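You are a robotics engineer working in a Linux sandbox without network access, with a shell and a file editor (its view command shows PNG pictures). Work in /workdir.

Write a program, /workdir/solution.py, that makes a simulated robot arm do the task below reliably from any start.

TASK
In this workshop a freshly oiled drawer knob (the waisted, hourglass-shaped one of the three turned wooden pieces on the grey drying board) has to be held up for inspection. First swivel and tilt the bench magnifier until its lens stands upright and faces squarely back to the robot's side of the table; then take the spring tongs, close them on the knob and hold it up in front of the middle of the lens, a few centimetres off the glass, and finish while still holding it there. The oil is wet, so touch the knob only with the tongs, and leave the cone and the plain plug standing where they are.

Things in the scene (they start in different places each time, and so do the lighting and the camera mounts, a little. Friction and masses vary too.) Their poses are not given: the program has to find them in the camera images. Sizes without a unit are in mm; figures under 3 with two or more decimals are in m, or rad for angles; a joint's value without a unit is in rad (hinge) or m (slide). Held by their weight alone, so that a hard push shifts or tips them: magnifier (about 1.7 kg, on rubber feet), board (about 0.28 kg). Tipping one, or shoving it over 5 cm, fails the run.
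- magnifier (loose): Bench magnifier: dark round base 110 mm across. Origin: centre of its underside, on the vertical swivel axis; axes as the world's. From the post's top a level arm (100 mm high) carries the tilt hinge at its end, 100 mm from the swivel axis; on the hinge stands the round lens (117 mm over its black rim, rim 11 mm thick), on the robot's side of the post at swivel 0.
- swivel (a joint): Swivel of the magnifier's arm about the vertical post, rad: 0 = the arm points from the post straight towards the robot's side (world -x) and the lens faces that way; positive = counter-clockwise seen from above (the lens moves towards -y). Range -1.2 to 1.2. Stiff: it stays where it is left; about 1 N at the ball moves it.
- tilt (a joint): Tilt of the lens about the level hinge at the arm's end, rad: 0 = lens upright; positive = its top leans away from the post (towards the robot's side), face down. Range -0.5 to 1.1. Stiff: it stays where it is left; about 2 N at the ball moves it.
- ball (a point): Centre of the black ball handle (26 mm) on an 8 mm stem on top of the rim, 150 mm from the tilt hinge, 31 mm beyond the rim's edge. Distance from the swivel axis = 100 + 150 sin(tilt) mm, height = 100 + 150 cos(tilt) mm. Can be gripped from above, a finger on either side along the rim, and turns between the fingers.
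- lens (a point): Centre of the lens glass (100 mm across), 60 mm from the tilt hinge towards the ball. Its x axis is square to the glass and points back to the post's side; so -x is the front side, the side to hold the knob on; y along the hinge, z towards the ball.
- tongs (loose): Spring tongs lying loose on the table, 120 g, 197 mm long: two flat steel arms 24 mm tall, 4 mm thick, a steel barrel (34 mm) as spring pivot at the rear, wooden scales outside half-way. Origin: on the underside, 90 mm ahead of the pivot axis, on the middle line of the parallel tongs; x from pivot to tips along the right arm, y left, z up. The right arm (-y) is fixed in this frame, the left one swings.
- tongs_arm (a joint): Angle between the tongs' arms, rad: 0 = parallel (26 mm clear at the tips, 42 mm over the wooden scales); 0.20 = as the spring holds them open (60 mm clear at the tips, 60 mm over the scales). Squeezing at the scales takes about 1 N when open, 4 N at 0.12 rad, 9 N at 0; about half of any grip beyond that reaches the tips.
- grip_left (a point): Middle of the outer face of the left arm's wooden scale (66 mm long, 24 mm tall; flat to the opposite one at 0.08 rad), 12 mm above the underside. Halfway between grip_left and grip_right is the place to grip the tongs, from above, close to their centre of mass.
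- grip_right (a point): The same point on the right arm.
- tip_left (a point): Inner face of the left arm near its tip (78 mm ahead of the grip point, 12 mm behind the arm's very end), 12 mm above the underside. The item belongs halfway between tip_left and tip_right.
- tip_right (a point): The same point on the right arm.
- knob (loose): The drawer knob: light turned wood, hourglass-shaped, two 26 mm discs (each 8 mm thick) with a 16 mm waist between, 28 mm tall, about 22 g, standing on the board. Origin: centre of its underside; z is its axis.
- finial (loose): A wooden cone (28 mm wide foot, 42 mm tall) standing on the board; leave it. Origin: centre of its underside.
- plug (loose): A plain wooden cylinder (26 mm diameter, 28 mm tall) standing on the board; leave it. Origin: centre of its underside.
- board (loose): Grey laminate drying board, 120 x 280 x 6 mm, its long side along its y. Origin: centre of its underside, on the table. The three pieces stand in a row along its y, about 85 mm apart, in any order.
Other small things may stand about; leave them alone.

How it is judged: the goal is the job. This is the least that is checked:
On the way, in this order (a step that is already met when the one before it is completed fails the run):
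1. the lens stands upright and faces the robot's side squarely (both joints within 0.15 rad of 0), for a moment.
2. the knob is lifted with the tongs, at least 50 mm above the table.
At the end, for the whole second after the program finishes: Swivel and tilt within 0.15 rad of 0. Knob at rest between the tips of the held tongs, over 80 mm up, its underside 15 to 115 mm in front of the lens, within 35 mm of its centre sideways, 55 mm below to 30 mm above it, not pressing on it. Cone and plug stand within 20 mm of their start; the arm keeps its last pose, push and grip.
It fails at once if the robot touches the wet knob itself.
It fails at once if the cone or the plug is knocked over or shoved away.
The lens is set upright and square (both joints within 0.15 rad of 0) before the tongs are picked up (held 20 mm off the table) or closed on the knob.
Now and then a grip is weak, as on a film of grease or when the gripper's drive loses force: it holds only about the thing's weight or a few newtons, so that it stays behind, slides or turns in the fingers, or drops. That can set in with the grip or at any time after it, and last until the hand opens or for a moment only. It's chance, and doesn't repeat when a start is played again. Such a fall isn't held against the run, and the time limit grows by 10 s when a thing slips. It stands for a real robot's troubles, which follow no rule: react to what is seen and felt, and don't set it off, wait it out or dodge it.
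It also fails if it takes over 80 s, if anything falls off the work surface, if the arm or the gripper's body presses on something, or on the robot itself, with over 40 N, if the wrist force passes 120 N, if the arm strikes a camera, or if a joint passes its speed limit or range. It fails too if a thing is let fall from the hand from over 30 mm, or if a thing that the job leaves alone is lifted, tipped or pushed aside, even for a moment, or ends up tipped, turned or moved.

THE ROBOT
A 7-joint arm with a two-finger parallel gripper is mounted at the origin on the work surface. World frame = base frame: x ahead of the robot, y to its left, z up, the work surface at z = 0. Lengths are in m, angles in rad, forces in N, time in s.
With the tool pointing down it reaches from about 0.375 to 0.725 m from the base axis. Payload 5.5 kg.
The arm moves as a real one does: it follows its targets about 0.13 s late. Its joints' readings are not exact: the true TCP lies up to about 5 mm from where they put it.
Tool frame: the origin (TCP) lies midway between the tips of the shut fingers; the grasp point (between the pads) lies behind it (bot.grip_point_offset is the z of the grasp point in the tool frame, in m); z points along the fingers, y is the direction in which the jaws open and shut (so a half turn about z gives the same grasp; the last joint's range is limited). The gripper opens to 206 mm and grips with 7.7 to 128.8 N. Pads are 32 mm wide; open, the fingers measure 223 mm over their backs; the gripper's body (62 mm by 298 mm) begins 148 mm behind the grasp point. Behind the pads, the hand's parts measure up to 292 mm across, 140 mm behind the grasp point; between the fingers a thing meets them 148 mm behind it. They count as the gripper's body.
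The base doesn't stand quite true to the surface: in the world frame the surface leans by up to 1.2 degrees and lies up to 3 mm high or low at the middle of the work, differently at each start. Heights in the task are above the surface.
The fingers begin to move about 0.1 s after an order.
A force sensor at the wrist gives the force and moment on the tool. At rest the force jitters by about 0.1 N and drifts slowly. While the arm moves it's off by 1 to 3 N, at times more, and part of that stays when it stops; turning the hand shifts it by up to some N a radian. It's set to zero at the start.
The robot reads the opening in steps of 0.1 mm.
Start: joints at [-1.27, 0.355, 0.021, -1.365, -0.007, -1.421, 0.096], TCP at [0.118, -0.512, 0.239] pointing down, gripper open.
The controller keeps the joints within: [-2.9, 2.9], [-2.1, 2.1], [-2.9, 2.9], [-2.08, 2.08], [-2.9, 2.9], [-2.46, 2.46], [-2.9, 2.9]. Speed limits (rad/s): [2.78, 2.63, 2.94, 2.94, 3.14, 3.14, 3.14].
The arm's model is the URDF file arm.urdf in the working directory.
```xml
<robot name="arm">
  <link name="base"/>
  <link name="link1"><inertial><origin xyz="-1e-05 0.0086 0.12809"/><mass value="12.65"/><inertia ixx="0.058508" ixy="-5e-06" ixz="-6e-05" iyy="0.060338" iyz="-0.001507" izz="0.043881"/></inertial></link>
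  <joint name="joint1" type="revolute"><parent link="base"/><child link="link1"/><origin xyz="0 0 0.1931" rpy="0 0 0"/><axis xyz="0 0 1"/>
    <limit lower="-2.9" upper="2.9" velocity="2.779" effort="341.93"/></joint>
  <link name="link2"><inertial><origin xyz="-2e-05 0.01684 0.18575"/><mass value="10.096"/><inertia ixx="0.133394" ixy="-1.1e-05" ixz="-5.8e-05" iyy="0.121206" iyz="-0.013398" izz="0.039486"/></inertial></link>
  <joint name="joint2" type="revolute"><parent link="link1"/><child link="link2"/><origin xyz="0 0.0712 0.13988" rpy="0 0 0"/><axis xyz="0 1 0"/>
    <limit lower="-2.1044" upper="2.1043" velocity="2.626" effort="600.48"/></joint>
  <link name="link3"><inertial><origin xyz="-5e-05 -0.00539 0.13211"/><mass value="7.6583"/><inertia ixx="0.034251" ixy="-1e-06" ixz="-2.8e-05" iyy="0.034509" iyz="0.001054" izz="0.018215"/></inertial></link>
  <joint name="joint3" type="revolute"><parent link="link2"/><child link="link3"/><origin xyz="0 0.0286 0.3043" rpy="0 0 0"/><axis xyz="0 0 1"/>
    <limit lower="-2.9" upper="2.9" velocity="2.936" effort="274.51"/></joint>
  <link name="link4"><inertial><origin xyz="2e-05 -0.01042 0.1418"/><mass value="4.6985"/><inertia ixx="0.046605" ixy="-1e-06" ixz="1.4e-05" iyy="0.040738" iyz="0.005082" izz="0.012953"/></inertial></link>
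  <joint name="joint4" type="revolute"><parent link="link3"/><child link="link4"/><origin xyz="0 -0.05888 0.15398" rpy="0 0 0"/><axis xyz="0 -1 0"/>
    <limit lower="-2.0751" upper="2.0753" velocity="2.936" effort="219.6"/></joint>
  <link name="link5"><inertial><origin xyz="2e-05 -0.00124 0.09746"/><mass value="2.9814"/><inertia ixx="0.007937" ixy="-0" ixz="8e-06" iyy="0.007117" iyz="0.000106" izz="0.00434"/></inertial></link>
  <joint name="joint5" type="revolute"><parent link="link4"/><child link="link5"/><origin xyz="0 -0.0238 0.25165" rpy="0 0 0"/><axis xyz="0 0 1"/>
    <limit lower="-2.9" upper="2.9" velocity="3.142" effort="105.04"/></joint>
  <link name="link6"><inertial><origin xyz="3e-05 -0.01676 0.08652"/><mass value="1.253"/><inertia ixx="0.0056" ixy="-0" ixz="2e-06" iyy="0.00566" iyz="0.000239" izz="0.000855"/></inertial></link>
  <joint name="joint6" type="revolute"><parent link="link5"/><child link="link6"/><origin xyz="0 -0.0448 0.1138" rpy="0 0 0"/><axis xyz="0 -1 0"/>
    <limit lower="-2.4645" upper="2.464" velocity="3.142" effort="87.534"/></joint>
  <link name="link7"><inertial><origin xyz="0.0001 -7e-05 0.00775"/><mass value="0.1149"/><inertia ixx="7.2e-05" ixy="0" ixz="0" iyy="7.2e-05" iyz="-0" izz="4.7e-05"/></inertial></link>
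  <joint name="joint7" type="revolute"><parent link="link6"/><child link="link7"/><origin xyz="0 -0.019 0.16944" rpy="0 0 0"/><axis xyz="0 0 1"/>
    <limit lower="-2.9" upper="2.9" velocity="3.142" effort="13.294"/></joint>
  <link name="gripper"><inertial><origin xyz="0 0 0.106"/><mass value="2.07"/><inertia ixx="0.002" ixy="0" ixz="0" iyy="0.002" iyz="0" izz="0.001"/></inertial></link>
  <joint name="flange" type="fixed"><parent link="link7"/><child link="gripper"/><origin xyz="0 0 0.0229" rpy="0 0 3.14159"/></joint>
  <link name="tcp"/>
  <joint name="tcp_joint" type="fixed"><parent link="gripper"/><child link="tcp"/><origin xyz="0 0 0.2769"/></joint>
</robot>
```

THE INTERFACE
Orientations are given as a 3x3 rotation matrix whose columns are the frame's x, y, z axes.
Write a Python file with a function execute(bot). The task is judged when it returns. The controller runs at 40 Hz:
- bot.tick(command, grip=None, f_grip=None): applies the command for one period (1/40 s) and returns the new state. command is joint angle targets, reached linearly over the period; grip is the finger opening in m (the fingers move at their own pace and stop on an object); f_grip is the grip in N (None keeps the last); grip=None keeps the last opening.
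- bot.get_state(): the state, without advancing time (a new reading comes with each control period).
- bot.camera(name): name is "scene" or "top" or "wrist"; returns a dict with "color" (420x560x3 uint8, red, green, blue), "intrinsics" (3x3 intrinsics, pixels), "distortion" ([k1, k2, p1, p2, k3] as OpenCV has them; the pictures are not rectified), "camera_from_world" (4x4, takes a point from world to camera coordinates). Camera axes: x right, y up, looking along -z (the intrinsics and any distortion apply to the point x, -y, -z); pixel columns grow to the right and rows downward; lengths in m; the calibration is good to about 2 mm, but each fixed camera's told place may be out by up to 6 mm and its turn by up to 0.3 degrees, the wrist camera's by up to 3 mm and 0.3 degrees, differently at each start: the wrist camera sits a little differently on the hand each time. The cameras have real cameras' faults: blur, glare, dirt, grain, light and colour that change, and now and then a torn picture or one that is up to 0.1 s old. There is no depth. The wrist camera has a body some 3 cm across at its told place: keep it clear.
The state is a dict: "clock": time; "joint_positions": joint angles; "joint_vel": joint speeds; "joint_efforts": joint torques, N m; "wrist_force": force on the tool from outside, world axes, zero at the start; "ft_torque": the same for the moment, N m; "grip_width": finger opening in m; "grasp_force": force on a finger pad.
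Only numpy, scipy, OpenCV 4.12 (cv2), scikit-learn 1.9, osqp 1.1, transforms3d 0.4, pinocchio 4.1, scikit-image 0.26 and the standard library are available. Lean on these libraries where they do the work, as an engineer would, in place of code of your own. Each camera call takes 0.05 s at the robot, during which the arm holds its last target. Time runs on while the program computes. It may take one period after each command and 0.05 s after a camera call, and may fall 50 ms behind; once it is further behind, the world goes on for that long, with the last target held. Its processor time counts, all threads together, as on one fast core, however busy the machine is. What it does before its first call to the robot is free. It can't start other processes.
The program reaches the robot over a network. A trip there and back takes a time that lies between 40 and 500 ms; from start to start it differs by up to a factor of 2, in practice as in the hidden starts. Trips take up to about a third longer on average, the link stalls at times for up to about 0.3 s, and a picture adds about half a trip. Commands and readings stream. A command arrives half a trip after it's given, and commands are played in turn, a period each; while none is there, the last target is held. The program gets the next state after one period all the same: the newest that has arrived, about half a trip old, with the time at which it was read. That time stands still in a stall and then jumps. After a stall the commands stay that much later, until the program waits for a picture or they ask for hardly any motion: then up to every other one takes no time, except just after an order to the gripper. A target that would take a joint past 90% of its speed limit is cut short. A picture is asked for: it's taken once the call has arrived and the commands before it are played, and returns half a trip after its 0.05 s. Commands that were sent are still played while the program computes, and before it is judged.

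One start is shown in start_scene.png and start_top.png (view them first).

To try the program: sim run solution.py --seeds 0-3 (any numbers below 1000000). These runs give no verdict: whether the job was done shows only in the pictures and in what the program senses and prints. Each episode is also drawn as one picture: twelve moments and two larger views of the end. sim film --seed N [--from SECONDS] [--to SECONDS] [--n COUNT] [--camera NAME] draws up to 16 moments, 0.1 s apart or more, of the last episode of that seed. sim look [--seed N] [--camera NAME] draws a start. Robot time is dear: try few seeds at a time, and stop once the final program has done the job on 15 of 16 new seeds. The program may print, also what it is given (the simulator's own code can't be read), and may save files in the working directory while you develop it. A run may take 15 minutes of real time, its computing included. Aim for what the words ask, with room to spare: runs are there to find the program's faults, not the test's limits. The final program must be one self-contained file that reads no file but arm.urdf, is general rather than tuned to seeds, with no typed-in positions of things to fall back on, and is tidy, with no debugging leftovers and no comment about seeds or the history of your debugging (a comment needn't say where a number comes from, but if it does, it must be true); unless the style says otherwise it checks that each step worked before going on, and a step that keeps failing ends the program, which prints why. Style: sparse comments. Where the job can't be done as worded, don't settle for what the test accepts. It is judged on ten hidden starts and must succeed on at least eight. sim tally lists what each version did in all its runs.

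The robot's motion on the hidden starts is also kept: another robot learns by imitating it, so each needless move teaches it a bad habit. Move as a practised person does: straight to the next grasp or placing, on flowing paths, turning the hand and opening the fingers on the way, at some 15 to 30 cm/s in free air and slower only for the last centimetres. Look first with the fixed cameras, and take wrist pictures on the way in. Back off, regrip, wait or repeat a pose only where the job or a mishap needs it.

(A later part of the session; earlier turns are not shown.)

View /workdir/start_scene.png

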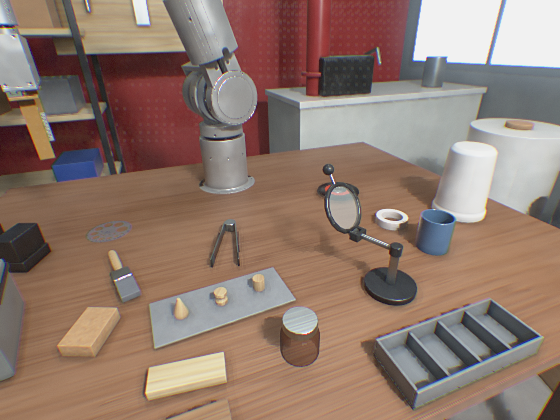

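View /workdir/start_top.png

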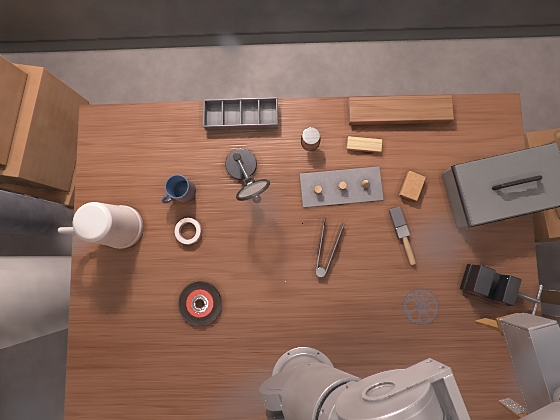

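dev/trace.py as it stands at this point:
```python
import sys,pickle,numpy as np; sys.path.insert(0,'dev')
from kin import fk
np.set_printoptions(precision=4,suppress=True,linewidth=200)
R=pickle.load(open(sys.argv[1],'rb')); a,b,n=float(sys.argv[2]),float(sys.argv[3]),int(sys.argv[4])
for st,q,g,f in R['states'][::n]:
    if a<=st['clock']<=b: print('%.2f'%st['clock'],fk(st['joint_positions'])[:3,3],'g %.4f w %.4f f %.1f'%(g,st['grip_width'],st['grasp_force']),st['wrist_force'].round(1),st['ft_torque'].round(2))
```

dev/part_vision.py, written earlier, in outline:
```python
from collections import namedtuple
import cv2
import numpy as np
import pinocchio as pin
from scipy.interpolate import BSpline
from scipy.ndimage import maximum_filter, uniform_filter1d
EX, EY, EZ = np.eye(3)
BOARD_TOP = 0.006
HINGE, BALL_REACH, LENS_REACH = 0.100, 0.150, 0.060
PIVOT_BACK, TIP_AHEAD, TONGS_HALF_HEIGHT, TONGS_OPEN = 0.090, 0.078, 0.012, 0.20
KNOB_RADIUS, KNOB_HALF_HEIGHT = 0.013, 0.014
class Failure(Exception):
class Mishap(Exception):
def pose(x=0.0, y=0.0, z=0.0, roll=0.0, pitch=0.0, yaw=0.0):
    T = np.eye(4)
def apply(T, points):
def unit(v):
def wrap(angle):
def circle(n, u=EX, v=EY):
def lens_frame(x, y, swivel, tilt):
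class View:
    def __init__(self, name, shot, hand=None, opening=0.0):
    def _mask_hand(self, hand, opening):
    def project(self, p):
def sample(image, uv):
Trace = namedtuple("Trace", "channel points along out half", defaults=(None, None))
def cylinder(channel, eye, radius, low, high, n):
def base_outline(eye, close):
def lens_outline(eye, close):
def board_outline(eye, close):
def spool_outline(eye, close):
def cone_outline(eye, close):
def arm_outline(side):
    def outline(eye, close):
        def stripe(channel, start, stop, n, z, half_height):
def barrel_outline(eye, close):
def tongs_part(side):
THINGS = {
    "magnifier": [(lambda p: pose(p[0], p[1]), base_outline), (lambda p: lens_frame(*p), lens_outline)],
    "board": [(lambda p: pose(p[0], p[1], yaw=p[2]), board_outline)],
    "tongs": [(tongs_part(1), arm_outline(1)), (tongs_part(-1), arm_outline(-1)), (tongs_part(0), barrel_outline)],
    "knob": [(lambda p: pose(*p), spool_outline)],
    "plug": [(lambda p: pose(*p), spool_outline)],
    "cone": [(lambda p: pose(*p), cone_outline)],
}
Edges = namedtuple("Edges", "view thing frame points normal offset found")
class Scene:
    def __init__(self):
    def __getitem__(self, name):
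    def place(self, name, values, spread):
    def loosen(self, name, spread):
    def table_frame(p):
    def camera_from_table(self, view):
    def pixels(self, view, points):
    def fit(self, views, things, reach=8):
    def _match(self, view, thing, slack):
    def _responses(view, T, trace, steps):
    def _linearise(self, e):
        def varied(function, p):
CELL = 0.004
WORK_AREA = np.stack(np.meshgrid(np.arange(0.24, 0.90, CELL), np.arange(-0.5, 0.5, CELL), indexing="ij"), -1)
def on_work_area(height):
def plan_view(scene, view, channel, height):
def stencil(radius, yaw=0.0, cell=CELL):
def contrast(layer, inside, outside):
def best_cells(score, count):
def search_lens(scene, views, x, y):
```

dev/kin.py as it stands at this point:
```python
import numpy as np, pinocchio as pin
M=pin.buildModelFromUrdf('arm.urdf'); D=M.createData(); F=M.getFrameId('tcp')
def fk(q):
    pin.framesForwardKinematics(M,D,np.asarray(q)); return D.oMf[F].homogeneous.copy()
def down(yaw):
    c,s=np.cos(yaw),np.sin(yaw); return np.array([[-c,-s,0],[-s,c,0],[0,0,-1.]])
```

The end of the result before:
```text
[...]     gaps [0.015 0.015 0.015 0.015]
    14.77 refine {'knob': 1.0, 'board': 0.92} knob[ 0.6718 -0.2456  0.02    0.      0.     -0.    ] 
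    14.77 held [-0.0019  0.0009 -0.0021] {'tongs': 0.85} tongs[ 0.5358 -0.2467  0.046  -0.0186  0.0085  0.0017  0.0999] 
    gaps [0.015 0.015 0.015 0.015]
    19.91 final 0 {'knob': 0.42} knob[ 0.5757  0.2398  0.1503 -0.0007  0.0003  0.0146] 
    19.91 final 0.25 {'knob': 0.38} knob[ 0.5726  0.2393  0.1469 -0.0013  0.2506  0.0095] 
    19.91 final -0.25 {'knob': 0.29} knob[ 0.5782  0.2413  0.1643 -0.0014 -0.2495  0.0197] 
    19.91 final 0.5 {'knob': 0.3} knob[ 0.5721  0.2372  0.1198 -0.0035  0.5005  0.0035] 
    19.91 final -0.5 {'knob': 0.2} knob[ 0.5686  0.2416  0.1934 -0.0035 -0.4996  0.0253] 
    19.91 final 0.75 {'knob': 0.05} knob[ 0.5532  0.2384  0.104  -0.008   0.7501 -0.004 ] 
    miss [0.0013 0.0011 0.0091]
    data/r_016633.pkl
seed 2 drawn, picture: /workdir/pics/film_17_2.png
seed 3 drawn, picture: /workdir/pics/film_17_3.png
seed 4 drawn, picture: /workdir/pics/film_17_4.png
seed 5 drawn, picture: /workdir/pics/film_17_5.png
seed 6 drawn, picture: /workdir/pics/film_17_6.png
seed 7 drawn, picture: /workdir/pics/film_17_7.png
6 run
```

```bash
cd /workdir; cat > dev/crop.py <<'E'
import sys,pickle,cv2,numpy as np
out=[]
for f in sys.argv[1:]:
    R=pickle.load(open(f,'rb'))
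    seen=set(); L=[]
    for c,p in R['fits']:
        if id(c) not in seen and c['name']=='wrist' and c['state']['grip_width']<.046: L.append((c,p))
        seen.add(id(c))
    for c,p in L[:1]:
        k=5; im=cv2.resize(cv2.undistort(c['color'],c['intrinsics'],c['distortion'])[95:175,265:345],None,fx=k,fy=k,interpolation=cv2.INTER_CUBIC)
        for u,v,g in p: cv2.circle(im,(int((u+.5-265)*k),int((v+.5-95)*k)),2,(0,255,0) if g else (255,0,0),-1)
        out.append(im)
while len(out)%4: out.append(out[0]*0)
cv2.imwrite('data/show.png',np.vstack([np.hstack(out[i:i+4]) for i in range(0,len(out),4)])[...,::-1])
E
python3 dev/crop.py data/r_*.pkl; python3 dev/trace.py data/r_002605.pkl 5.4 9.3 4;python3 dev/trace.py data/r_002605.pkl 14.3 16.5 4; python3 dev/trace.py data/r_016633.pkl 5.6 8.6 4
```

View /workdir/data/show.png

```text
5.47 [0.5495 0.0854 0.1976] g 0.0500 w 0.0500 f 0.0 [-0.1 -0.5 -0.1] [-0.03 -0.   -0.02]
5.58 [0.5506 0.0854 0.195 ] g 0.0395 w 0.0500 f 0.0 [-0.3 -0.4  0.3] [-0.01 -0.01 -0.02]
5.68 [0.5508 0.0855 0.1934] g 0.0255 w 0.0500 f 0.0 [-0.5 -0.2  0. ] [-0.    0.01 -0.01]
5.78 [0.5508 0.0855 0.193 ] g 0.0150 w 0.0472 f 0.0 [-0.6 -0.3 -0. ] [-0.02  0.02 -0.02]
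5.88 [0.551  0.0855 0.193 ] g 0.0150 w 0.0352 f 0.0 [-0.6 -0.3  0. ] [-0.01  0.02 -0.02]
5.98 [0.551  0.0855 0.193 ] g 0.0150 w 0.0252 f 10.0 [-1.2 -0.1  0.5] [0.02 0.24 0.  ]
6.08 [0.551  0.0855 0.193 ] g 0.0150 w 0.0252 f 10.0 [-1.  -0.   0.5] [ 0.05  0.13 -0.  ]
6.18 [0.5508 0.0855 0.1928] g 0.0150 w 0.0252 f 10.0 [0.4 0.4 0.1] [ 0.17 -0.26  0.  ]
6.28 [0.5507 0.0855 0.1928] g 0.0150 w 0.0252 f 10.0 [0.8 0.5 0.1] [ 0.19 -0.32  0.  ]
6.38 [0.5507 0.0855 0.1928] g 0.0150 w 0.0252 f 10.0 [0.6 0.4 0.6] [ 0.14 -0.25  0.  ]
6.48 [0.5506 0.0854 0.1925] g 0.0150 w 0.0252 f 10.0 [-2.3 -1.2  3.7] [-0.3   0.52  0.09]
6.58 [0.5507 0.0856 0.1926] g 0.0150 w 0.0252 f 10.0 [-2.3 -2.2  2.4] [-0.44  0.54  0.13]
6.68 [0.551  0.0891 0.195 ] g 0.0150 w 0.0252 f 10.0 [ 0.4 -0.4 -4.9] [ 0.08 -0.2   0.16]
6.78 [0.5524 0.0959 0.1993] g 0.0150 w 0.0252 f 10.0 [-0.5 -0.5 -3.1] [-0.11  0.07  0.1 ]
6.88 [0.5542 0.1038 0.2038] g 0.0150 w 0.0252 f 10.0 [-0.6 -1.4 -3.5] [-0.2   0.08  0.  ]
6.97 [0.5559 0.1114 0.2079] g 0.0150 w 0.0252 f 10.0 [-0.9 -1.2 -2.9] [-0.23  0.12 -0.  ]
7.08 [0.5589 0.1206 0.2127] g 0.0150 w 0.0252 f 10.0 [-1.4 -1.  -3.1] [-0.25  0.17  0.  ]
7.18 [0.5623 0.129  0.2169] g 0.0150 w 0.0252 f 10.0 [-0.6 -1.  -3.6] [-0.23  0.17  0.01]
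7.28 [0.5662 0.1372 0.2208] g 0.0150 w 0.0252 f 10.0 [-0.9 -1.1 -3.6] [-0.2   0.18  0.01]
7.38 [0.5707 0.1452 0.2243] g 0.0150 w 0.0252 f 10.0 [-1.1 -0.6 -3.7] [-0.17  0.21  0.01]
7.48 [0.5757 0.1529 0.2275] g 0.0150 w 0.0252 f 10.0 [-1.  -1.4 -4. ] [-0.17  0.27  0.01]
7.58 [0.5812 0.1602 0.2304] g 0.0150 w 0.0252 f 10.0 [-1.9 -1.4 -3.7] [-0.18  0.32  0.  ]
7.67 [0.5868 0.1664 0.2327] g 0.0150 w 0.0252 f 10.0 [-1.4 -0.7 -3.8] [-0.17  0.37  0.02]
7.78 [0.594  0.1735 0.2351] g 0.0150 w 0.0252 f 10.0 [-2.3 -0.5 -3.4] [-0.19  0.44  0.02]
7.88 [0.601  0.1795 0.2369] g 0.0150 w 0.0252 f 10.0 [-2.2 -0.8 -2.8] [-0.18  0.48  0.01]
7.98 [0.6084 0.185  0.2382] g 0.0150 w 0.0252 f 10.0 [-2.3 -0.7 -3.5] [-0.16  0.52  0.03]
8.08 [0.6156 0.1896 0.2389] g 0.0150 w 0.0252 f 10.0 [-2.1 -0.9 -3.5] [-0.18  0.53 -0.  ]
8.18 [0.6214 0.1929 0.2392] g 0.0150 w 0.0252 f 10.0 [-1.9 -0.4 -3.2] [-0.18  0.54  0.04]
8.28 [0.6249 0.1947 0.2393] g 0.0150 w 0.0252 f 10.0 [-2.3 -0.5 -3.5] [-0.16  0.56  0.05]
8.38 [0.6269 0.1959 0.2395] g 0.0600 w 0.0252 f 10.0 [-2.5 -0.5 -3.4] [-0.11  0.58  0.04]
8.48 [0.6278 0.1966 0.2399] g 0.0600 w 0.0252 f 10.0 [-2.1 -0.1 -3.7] [-0.07  0.53  0.03]
8.57 [0.6281 0.1969 0.2401] g 0.0620 w 0.0255 f 1.3 [-1.6  0.1 -2.3] [ 0.05  0.39 -0.01]
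8.68 [0.6283 0.1969 0.2403] g 0.0660 w 0.0430 f 0.0 [-0.4 -0.  -0.1] [ 0.02  0.02 -0.01]
8.78 [0.6285 0.197  0.2405] g 0.0700 w 0.0583 f 0.0 [-0.5 -0.1  0.1] [ 0.01  0.03 -0.01]
8.88 [0.6283 0.1972 0.2404] g 0.0740 w 0.0632 f 0.0 [0.3 0.2 0.7] [ 0.03 -0.09 -0.  ]
8.97 [0.6241 0.1964 0.2396] g 0.0780 w 0.0669 f 0.0 [ 0.3  0.2 -0.2] [ 0.03 -0.05 -0.01]
9.08 [0.6147 0.1938 0.2396] g 0.0820 w 0.0713 f 0.0 [1.1 1.2 0. ] [ 0.12 -0.12 -0.  ]
9.18 [0.6007 0.1883 0.2399] g 0.0860 w 0.0753 f 0.0 [0.6 0.8 0.9] [ 0.17 -0.07 -0.01]
9.28 [0.5835 0.1776 0.2387] g 0.0900 w 0.0793 f 0.0 [-0.3  1.9  0.2] [ 0.22 -0.02 -0.  ]
14.30 [0.6212 0.195  0.2479] g 0.0500 w 0.0501 f 0.0 [-0.9 -0.1 -0.7] [ 0.01  0.02 -0.01]
14.40 [0.6224 0.1956 0.2438] g 0.0500 w 0.0500 f 0.0 [-0.9 -0.1 -0.3] [ 0.02  0.01 -0.01]
14.50 [0.6238 0.1962 0.2419] g 0.0395 w 0.0500 f 0.0 [-0.3 -0.1  0. ] [ 0.02  0.   -0.01]
14.60 [0.624  0.1963 0.2407] g 0.0255 w 0.0500 f 0.0 [-0.6 -0.1 -0.1] [ 0.01  0.02 -0.02]
14.69 [0.624  0.1963 0.2403] g 0.0150 w 0.0480 f 0.0 [-0.5 -0.2  0.1] [-0.01  0.03 -0.01]
14.79 [0.6242 0.1964 0.2403] g 0.0150 w 0.0364 f 0.0 [-0.6 -0.1  0.1] [-0.01  0.01 -0.01]
14.89 [0.6243 0.1965 0.2404] g 0.0150 w 0.0252 f 10.0 [-1.   1.5  0.3] [ 0.38  0.14 -0.01]
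15.00 [0.6242 0.1964 0.2404] g 0.0150 w 0.0252 f 10.0 [-0.9  1.3  1.7] [ 0.39  0.1  -0.  ]
15.10 [0.6241 0.1964 0.2403] g 0.0150 w 0.0252 f 10.0 [-0.5  1.3  2.2] [ 0.38  0.03 -0.  ]
15.20 [0.6241 0.1964 0.2403] g 0.0150 w 0.0252 f 10.0 [-0.3  1.4  2.2] [ 0.39  0.01 -0.  ]
15.30 [0.6241 0.1964 0.2403] g 0.0150 w 0.0252 f 10.0 [-0.5  1.3  2.3] [0.38 0.   0.02]
15.40 [0.6241 0.1966 0.2403] g 0.0150 w 0.0252 f 10.0 [0.5 0.4 1.5] [ 0.1  -0.2   0.14]
15.50 [0.6237 0.1979 0.2403] g 0.0150 w 0.0252 f 10.0 [ 0.9 -0.2 -1.9] [ 0.11 -0.41  0.18]
15.60 [0.6246 0.2011 0.2413] g 0.0150 w 0.0252 f 10.0 [ 0.8  0.4 -9.5] [ 0.18 -0.34  0.12]
15.68 [0.6258 0.2044 0.2419] g 0.0150 w 0.0252 f 10.0 [ 0.3  0.8 -7.2] [ 0.17 -0.09  0.1 ]
15.80 [0.6258 0.2075 0.2418] g 0.0150 w 0.0252 f 10.0 [-0.7  0.6 -5.7] [0.26 0.14 0.15]
15.90 [0.6255 0.209  0.2412] g 0.0600 w 0.0252 f 10.0 [-2.3  1.3 -3.2] [0.4  0.54 0.2 ]
15.99 [0.6256 0.2098 0.2407] g 0.0600 w 0.0252 f 10.0 [-2.1  1.7 -1.9] [0.46 0.52 0.15]
16.10 [0.6256 0.2098 0.2405] g 0.0620 w 0.0261 f 0.4 [-1.   0.4 -0.3] [ 0.19  0.14 -0.  ]
16.20 [0.6256 0.2098 0.2405] g 0.0659 w 0.0449 f 0.0 [-0.6  0.   0.2] [ 0.04  0.03 -0.01]
16.30 [0.6256 0.2098 0.2405] g 0.0699 w 0.0583 f 0.0 [-0.5 -0.1  0.2] [ 0.01  0.01 -0.01]
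16.39 [0.6256 0.2098 0.2405] g 0.0738 w 0.0628 f 0.0 [ 0.1 -0.1  1. ] [ 0.04 -0.04 -0.02]
16.49 [0.6213 0.2085 0.2392] g 0.0778 w 0.0668 f 0.0 [ 0.5  0.4 -0.3] [ 0.03 -0.05 -0.01]
5.68 [0.5716 0.1552 0.2217] g 0.0325 w 0.0500 f 0.0 [-0.2 -0.2 -0.2] [ 0.01 -0.01 -0.  ]
5.79 [0.5717 0.155  0.2207] g 0.0185 w 0.0496 f 0.0 [-0.5  0.1 -0.2] [0.01 0.01 0.  ]
5.88 [0.5718 0.1548 0.2206] g 0.0150 w 0.0416 f 0.0 [-0.3  0.1  0.1] [ 0.01 -0.    0.01]
5.99 [0.5719 0.1549 0.2206] g 0.0150 w 0.0272 f 0.0 [-0.3  0.1  0.2] [0.02 0.01 0.01]
6.08 [0.572  0.1548 0.2206] g 0.0150 w 0.0252 f 10.0 [-0.5 -0.5  0.4] [-0.12  0.06 -0.02]
6.19 [0.5718 0.1548 0.2206] g 0.0150 w 0.0252 f 10.0 [ 0.2 -0.   0.6] [-0.02 -0.16 -0.01]
6.28 [0.5717 0.1547 0.2204] g 0.0150 w 0.0252 f 10.0 [0.3 0.  0.9] [ 0.   -0.23 -0.01]
6.39 [0.5717 0.1547 0.2204] g 0.0150 w 0.0252 f 10.0 [0.3 0.1 1.2] [ 0.01 -0.21 -0.01]
6.48 [0.5716 0.1546 0.2201] g 0.0150 w 0.0252 f 10.0 [-3.5 -1.7  8.1] [-0.55  0.89  0.04]
6.58 [0.5717 0.1546 0.2196] g 0.0150 w 0.0252 f 10.0 [-8.3 -4.5 16.5] [-1.28  2.35  0.06]
6.69 [0.5723 0.1563 0.2206] g 0.0150 w 0.0252 f 10.0 [-8.  -4.6  9.8] [-1.25  2.15  0.16]
6.79 [0.5738 0.1611 0.2225] g 0.0150 w 0.0252 f 10.0 [-8.4 -5.4 11.4] [-1.37  2.24  0.09]
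6.89 [0.5759 0.1679 0.225 ] g 0.0150 w 0.0252 f 10.0 [-7.8 -4.8 11.3] [-1.31  2.16  0.06]
6.99 [0.5789 0.1759 0.2277] g 0.0150 w 0.0252 f 10.0 [-7.2 -4.2 11.1] [-1.13  1.94  0.02]
7.09 [0.5826 0.1839 0.2303] g 0.0150 w 0.0252 f 10.0 [-6.5 -3.2  9.8] [-0.97  1.69 -0.  ]
7.18 [0.5864 0.1911 0.2324] g 0.0150 w 0.0252 f 10.0 [-5.7 -3.3 10. ] [-0.91  1.58 -0.  ]
7.28 [0.5908 0.1986 0.2345] g 0.0150 w 0.0252 f 10.0 [-4.8 -2.6  9.9] [-0.8   1.42 -0.  ]
7.38 [0.5958 0.2057 0.2363] g 0.0150 w 0.0252 f 10.0 [-4.3 -1.9  8.6] [-0.7   1.25 -0.01]
7.49 [0.6018 0.2129 0.238 ] g 0.0150 w 0.0252 f 10.0 [-3.9 -2.   8.2] [-0.63  1.11  0.  ]
7.59 [0.6077 0.2191 0.2392] g 0.0150 w 0.0252 f 10.0 [-3.5 -1.6  8.4] [-0.58  1.02  0.  ]
7.69 [0.6138 0.2246 0.2401] g 0.0150 w 0.0252 f 10.0 [-3.  -0.9  7.9] [-0.55  0.9  -0.  ]
7.78 [0.6189 0.2287 0.2406] g 0.0150 w 0.0252 f 10.0 [-2.3 -1.5  8.5] [-0.52  0.81 -0.01]
7.88 [0.6232 0.2317 0.2408] g 0.0150 w 0.0252 f 10.0 [-2.4 -1.2  9.9] [-0.49  0.72  0.  ]
7.99 [0.6261 0.2336 0.2409] g 0.0150 w 0.0252 f 10.0 [-2.4 -1.6 10.5] [-0.45  0.69  0.01]
8.08 [0.6275 0.2345 0.241 ] g 0.0600 w 0.0252 f 10.0 [-2.2 -1.3  9.7] [-0.43  0.66  0.01]
8.18 [0.6281 0.2349 0.241 ] g 0.0600 w 0.0252 f 10.0 [-2.3 -1.4  9.5] [-0.39  0.65  0.03]
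8.29 [0.6281 0.2349 0.2408] g 0.0635 w 0.0356 f 0.0 [-0.3 -0.6 -0.6] [-0.02  0.02  0.01]
8.39 [0.6268 0.2353 0.2409] g 0.0670 w 0.0554 f 0.0 [-0.6 -0.1 -0.5] [-0.01  0.02  0.01]
8.48 [0.626  0.2366 0.241 ] g 0.0704 w 0.0607 f 0.0 [-0.1  0.1 -0.3] [ 0.02 -0.01  0.  ]
8.58 [0.6242 0.2378 0.241 ] g 0.0739 w 0.0645 f 0.0 [1.6 1.1 0.1] [ 0.11 -0.19  0.  ]
```

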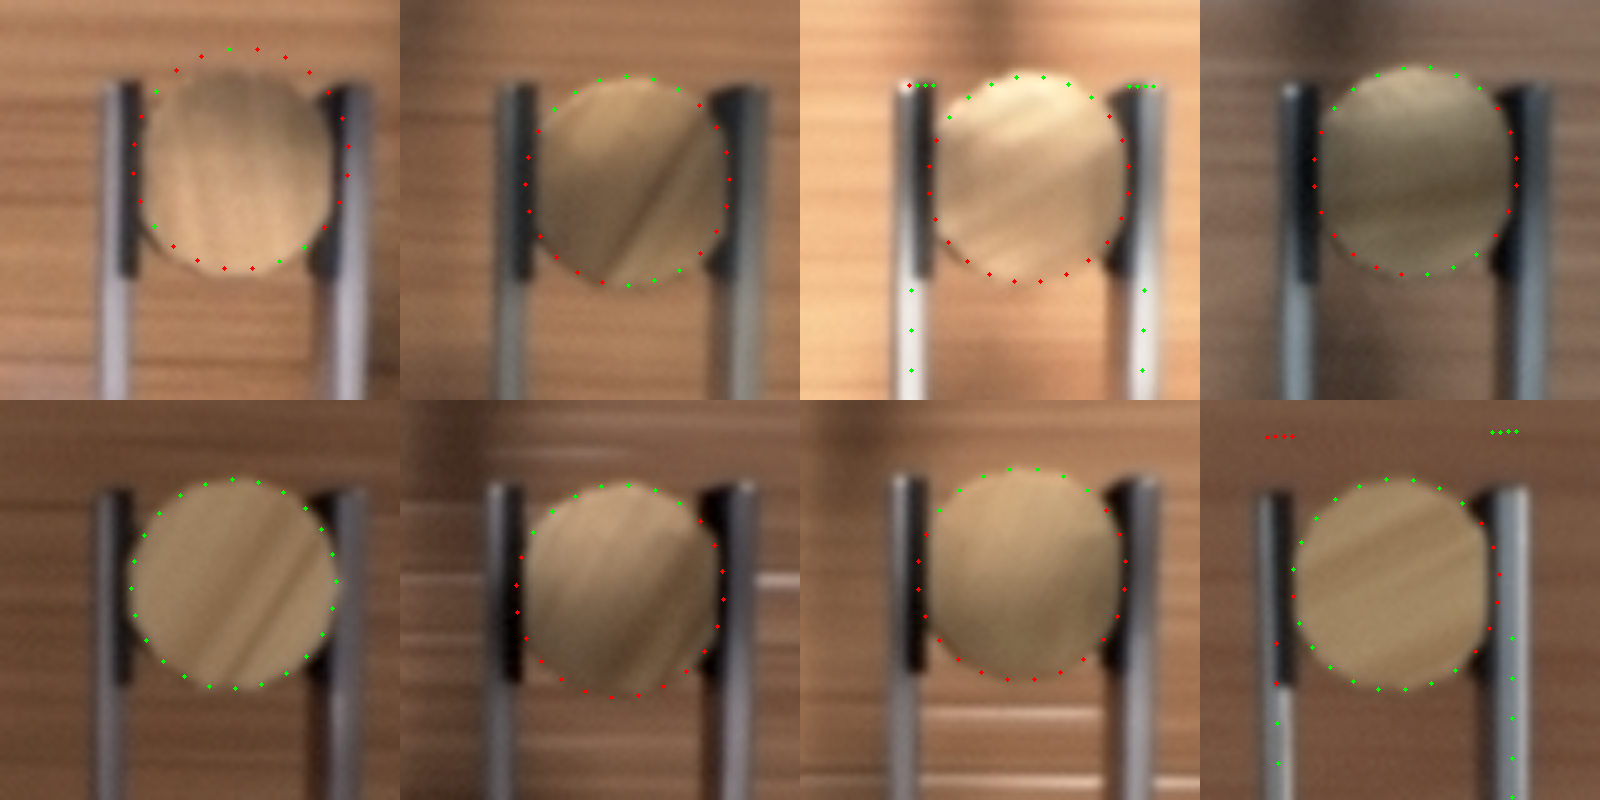

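```bash
cd /workdir; cat > dev/off3.py <<'E'
import sys,pickle,glob; sys.path.insert(0,'dev')
import part_vision as pv
from part_vision import *
from kin import fk
np.set_printoptions(precision=3,suppress=True,linewidth=200)
V=lambda c:View(c['name'],c,*c['args'])
for f in sorted(glob.glob('data/r_*')):
    R=pickle.load(open(f,'rb')); S=R['shots']; sc=Scene(); vs=[V(c) for c in S[:2]]
    search_magnifier(sc,vs);search_board(sc,vs);sc.fit(vs,['magnifier','board'],4)
    sc.fit([V(S[2])],['magnifier','board'],12)
    for i in range(3,len(S)-1):
        pair=sorted(S[i:i+2],key=lambda c:c['name'])
        if [c['name'] for c in pair]!=['scene','wrist'] or abs(pair[0]['state']['clock']-pair[1]['state']['clock'])>.5 or pair[1]['state']['grip_width']>.06: continue
        vs=[V(c) for c in pair]; sc.loosen('wrist',[.001]*3+[.002]*3); sc.fit(vs[1:],['board'],12)
        x,P=sc.x.copy(),sc.P.copy(); w=pair[1]['state']['grip_width']
        T0=np.linalg.inv(sc.to_arm)@vs[1].hand@pose(roll=np.pi)@pose(-.002,0,.005); out=[]
        for pitch in (0,.1,-.1,.25,-.25,.5,-.5):
            sc.x,sc.P=x.copy(),P.copy(); T=T0@pose(pitch=pitch)
            sc.place('tongs',(*T[:3,3],*pin.rpy.matrixToRpy(T[:3,:3].copy()),np.interp(w,(.042,.0505),(0,.098))),(.003,.002,.002,.01,.08,.03,.01))
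            m=sc.fit(vs,['tongs'],6)['tongs']
            d=apply(np.linalg.inv(T0)@pose(*sc['tongs'][:6]),.078*EX)-.078*EX
            out.append('%.2f(%+.0f,%+.0f)'%(m,d[0]*1e3,d[2]*1e3))
        sc.x,sc.P=x,P
        print(f[7:13],'%.3f'%w,*out)
E
python3 dev/off3.py; for f in 003159 021638 022001 016842; do echo; python3 dev/trace.py data/r_$f.pkl 6.3 9.2 8 | cut -c1-90; done
```

```text
002605 0.051 0.79(+0,-2) 0.79(+0,-2) 0.79(+0,-2) 0.78(+0,-3) 0.71(-6,+9) 0.57(-10,-26) 0.49(-12,+31)
003159 0.051 0.87(-0,-2) 0.87(-0,-2) 0.87(-0,-1) 0.86(-0,-2) 0.81(-0,-1) 0.74(-0,-2) 0.52(-13,+12)
010726 0.050 0.79(+0,-1) 0.78(+0,-2) 0.78(+0,-1) 0.62(-1,-5) 0.53(-5,+8) 0.49(-8,-25) 0.50(+1,+20)
010726 0.042 0.72(-0,-1) 0.71(-0,-1) 0.69(+0,+4) 0.60(-1,-18) 0.59(+1,+9) 0.44(-8,-46) 0.44(-5,+34)
016633 0.051 0.84(+1,-2) 0.85(+1,-2) 0.84(+1,-1) 0.83(+1,-2) 0.62(-6,+15) 0.60(-10,-13) 0.54(-14,+39)
016842 0.051 0.76(-1,+1) 0.78(-1,+0) 0.79(-1,+1) 0.57(-3,-4) 0.53(+0,+14) 0.42(-7,-40) 0.44(-11,+30)
021638 0.051 0.80(-1,-0) 0.80(-1,-1) 0.80(-1,-0) 0.80(-1,-1) 0.79(-1,-0) 0.34(-7,-41) 0.51(-13,+2)
022001 0.051 0.82(+1,-2) 0.82(+1,-2) 0.79(+1,-2) 0.80(+1,-2) 0.74(+1,+5) 0.71(-1,-4) 0.35(-8,+12)
033059 0.050 0.82(-1,-3) 0.82(-1,-3) 0.84(-1,+7) 0.63(-2,-6) 0.81(-1,+8) 0.57(-7,-11) 0.55(-12,+30)
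033059 0.042 0.78(-0,-1) 0.62(-0,-19) 0.66(-1,+12) 0.65(+0,-22) 0.52(-7,+20) 0.44(-13,-39) 0.40(-10,+31)

6.45 [0.5398 0.1076 0.2063] g 0.0150 w 0.0252 f 10.0 [1.2 0.7 0.3] [ 0.21 -0.34  0.01]
6.64 [0.54   0.1077 0.2059] g 0.0150 w 0.0252 f 10.0 [-6.9 -3.   9.7] [-0.76  1.87  0.13]
6.83 [0.5429 0.114  0.2098] g 0.0150 w 0.0252 f 10.0 [-5.8 -3.5  5.7] [-0.97  1.73  0.09]
7.04 [0.5505 0.1289 0.2175] g 0.0150 w 0.0252 f 10.0 [-5.8 -2.6  6.5] [-0.89  1.65  0.02]
7.25 [0.5615 0.1452 0.2248] g 0.0150 w 0.0252 f 10.0 [-5.3 -2.3  6.8] [-0.68  1.41  0.  ]
7.44 [0.5735 0.1583 0.2301] g 0.0150 w 0.0252 f 10.0 [-4.  -2.5  6.2] [-0.6   1.13 -0.  ]
7.64 [0.5878 0.1704 0.2341] g 0.0150 w 0.0252 f 10.0 [-2.9 -1.9  5.9] [-0.54  0.91 -0.  ]
7.84 [0.6023 0.1797 0.2362] g 0.0150 w 0.0252 f 10.0 [-2.8 -2.2  6. ] [-0.48  0.72 -0.01]
8.05 [0.6111 0.1842 0.2366] g 0.0600 w 0.0252 f 10.0 [-1.9 -1.1  7.7] [-0.42  0.61  0.03]
8.24 [0.6135 0.1853 0.2367] g 0.0611 w 0.0252 f 10.0 [-1.9 -1.1  7.1] [-0.37  0.58  0.04]
8.44 [0.6123 0.1859 0.2367] g 0.0699 w 0.0554 f 0.0 [ 0.1 -0.4 -0.1] [-0.    0.01 -0.  ]
8.65 [0.6097 0.1885 0.237 ] g 0.0786 w 0.0665 f 0.0 [ 2.1  0.6 -0.1] [ 0.09 -0.21 -0.  ]
8.83 [0.5918 0.184  0.2382] g 0.0874 w 0.0745 f 0.0 [ 1.  -0.   0.6] [ 0.05 -0.14 -0.01]
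9.04 [0.5561 0.1621 0.233 ] g 0.0962 w 0.0836 f 0.0 [-0.1  1.5  1.2] [ 0.18 -0.   -0.  ]

6.42 [0.5705 0.0892 0.2217] g 0.0150 w 0.0342 f 0.0 [-0.2 -0.2 -0.1] [ 0. -0.  0.]
6.62 [0.5706 0.0892 0.2217] g 0.0150 w 0.0252 f 10.0 [-0.4 -0.1 -0. ] [0.01 0.03 0.01]
6.83 [0.5703 0.0891 0.2215] g 0.0150 w 0.0252 f 10.0 [ 0.4 -0.1  0.9] [-0.01 -0.22  0.  ]
7.03 [0.5703 0.0891 0.2215] g 0.0150 w 0.0252 f 10.0 [ 0.4 -0.1  0.9] [ 0.05 -0.18  0.11]
7.23 [0.5693 0.093  0.2216] g 0.0150 w 0.0252 f 10.0 [-6.4 -6.3 12.1] [-1.66  1.86  0.02]
7.42 [0.5689 0.1049 0.2243] g 0.0150 w 0.0252 f 10.0 [-6.5 -5.1 12.5] [-1.48  1.83  0.  ]
7.62 [0.5702 0.1176 0.227 ] g 0.0150 w 0.0252 f 10.0 [-5.7 -4.4 11. ] [-1.17  1.59  0.02]
7.82 [0.5726 0.1319 0.2295] g 0.0150 w 0.0252 f 10.0 [-5.  -3.8  9.6] [-0.92  1.32 -0.02]
8.03 [0.5776 0.1477 0.2321] g 0.0150 w 0.0252 f 10.0 [-4.5 -2.7  8.9] [-0.75  1.13 -0.02]
8.22 [0.5841 0.1616 0.234 ] g 0.0150 w 0.0252 f 10.0 [-3.7 -2.2  7.8] [-0.62  0.97 -0.01]
8.43 [0.5924 0.1744 0.2353] g 0.0150 w 0.0252 f 10.0 [-2.8 -2.3  8.1] [-0.54  0.83 -0.02]
8.62 [0.5992 0.182  0.2358] g 0.0150 w 0.0252 f 10.0 [-2.4 -1.5  8.7] [-0.43  0.73 -0.01]
8.82 [0.6024 0.1852 0.2359] g 0.0600 w 0.0252 f 10.0 [-2.6 -1.4  8.4] [-0.37  0.7   0.01]
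9.02 [0.6029 0.1858 0.2357] g 0.0659 w 0.0339 f 0.0 [-0.2 -0.3 -0.5] [-0.    0.01  0.  ]

6.45 [0.5721 0.131  0.2062] g 0.0150 w 0.0252 f 10.0 [ 0.5 -0.5  2.3] [-0.12 -0.02  0.  ]
6.65 [0.5722 0.1309 0.2057] g 0.0150 w 0.0252 f 10.0 [-7.1 -3.7 12.3] [-1.04  2.08  0.09]
6.86 [0.5754 0.1373 0.2098] g 0.0150 w 0.0252 f 10.0 [-7.6 -3.8  7.8] [-1.05  2.18  0.16]
7.05 [0.5825 0.1512 0.2166] g 0.0150 w 0.0252 f 10.0 [-6.5 -3.5  8.9] [-1.02  1.98  0.03]
7.26 [0.5937 0.1675 0.2236] g 0.0150 w 0.0252 f 10.0 [-5.4 -2.5  8.4] [-0.74  1.62  0.02]
7.46 [0.6062 0.1817 0.2287] g 0.0150 w 0.0252 f 10.0 [-4.2 -1.7  7.9] [-0.58  1.29  0.01]
7.65 [0.62   0.1935 0.2322] g 0.0150 w 0.0252 f 10.0 [-3.2 -1.1  7.4] [-0.52  1.04  0.  ]
7.85 [0.6347 0.203  0.234 ] g 0.0150 w 0.0252 f 10.0 [-1.9 -1.6  8.4] [-0.48  0.8  -0.  ]
8.06 [0.6439 0.2077 0.2343] g 0.0150 w 0.0252 f 10.0 [-1.4 -1.5  9.8] [-0.41  0.66  0.01]
8.25 [0.6466 0.2089 0.2343] g 0.0600 w 0.0252 f 10.0 [-1.4 -1.3  9.2] [-0.37  0.6   0.01]
8.45 [0.6453 0.2094 0.2341] g 0.0664 w 0.0544 f 0.0 [-0.1 -0.3 -0.2] [-0.02  0.01 -0.  ]
8.65 [0.6426 0.212  0.2342] g 0.0736 w 0.0647 f 0.0 [ 2.3  0.5 -0.3] [ 0.1  -0.21  0.01]
8.85 [0.6251 0.2069 0.2353] g 0.0809 w 0.0721 f 0.0 [1.2 1.1 0. ] [ 0.09 -0.14 -0.  ]
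9.06 [0.5918 0.1793 0.233 ] g 0.0882 w 0.0796 f 0.0 [0.2 1.5 1.1] [ 0.17 -0.01  0.01]

6.33 [0.598  0.1507 0.2247] g 0.0150 w 0.0496 f 0.0 [-0.2 -0.4 -0.3] [-0.03  0.01  0.01]
6.51 [0.5982 0.1508 0.2246] g 0.0150 w 0.0283 f 0.0 [-0.  -0.5 -0.1] [-0.02 -0.    0.01]
6.72 [0.5981 0.1507 0.2245] g 0.0150 w 0.0252 f 10.0 [0.1 0.1 1. ] [ 0.17 -0.06  0.02]
6.92 [0.5979 0.1507 0.2244] g 0.0150 w 0.0252 f 10.0 [0.3 0.1 1.6] [ 0.12 -0.06  0.03]
7.12 [0.598  0.1502 0.2237] g 0.0150 w 0.0252 f 10.0 [-7.6 -3.2 14.6] [-0.72  2.07  0.12]
7.33 [0.5997 0.1549 0.2253] g 0.0150 w 0.0252 f 10.0 [-6.7 -5.1 12.7] [-1.34  1.92  0.14]
7.53 [0.6031 0.1688 0.2289] g 0.0150 w 0.0252 f 10.0 [-6.2 -4.7 12.3] [-1.22  1.69  0.02]
7.72 [0.6085 0.1839 0.2321] g 0.0150 w 0.0252 f 10.0 [-4.6 -3.7 11.3] [-1.    1.42  0.02]
7.91 [0.6155 0.1977 0.2346] g 0.0150 w 0.0252 f 10.0 [-3.2 -3.3  9.9] [-0.78  1.16  0.03]
8.12 [0.6253 0.2115 0.2366] g 0.0150 w 0.0252 f 10.0 [-2.6 -2.4  8.8] [-0.64  0.95  0.02]
8.32 [0.6345 0.221  0.2374] g 0.0150 w 0.0252 f 10.0 [-2.  -1.7  9.7] [-0.57  0.76  0.01]
8.53 [0.6393 0.2252 0.2375] g 0.0600 w 0.0252 f 10.0 [-2.  -1.9 10. ] [-0.51  0.69  0.03]
8.72 [0.6404 0.2262 0.2376] g 0.0618 w 0.0252 f 10.0 [-1.7 -1.8  9.5] [-0.45  0.61  0.04]
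8.93 [0.6388 0.227  0.2375] g 0.0688 w 0.0578 f 0.0 [-0.1 -0.5  0.2] [-0.01  0.02  0.  ]
9.12 [0.634  0.2289 0.2375] g 0.0758 w 0.0661 f 0.0 [0.4 0.5 0.1] [ 0.05 -0.07  0.01]
```

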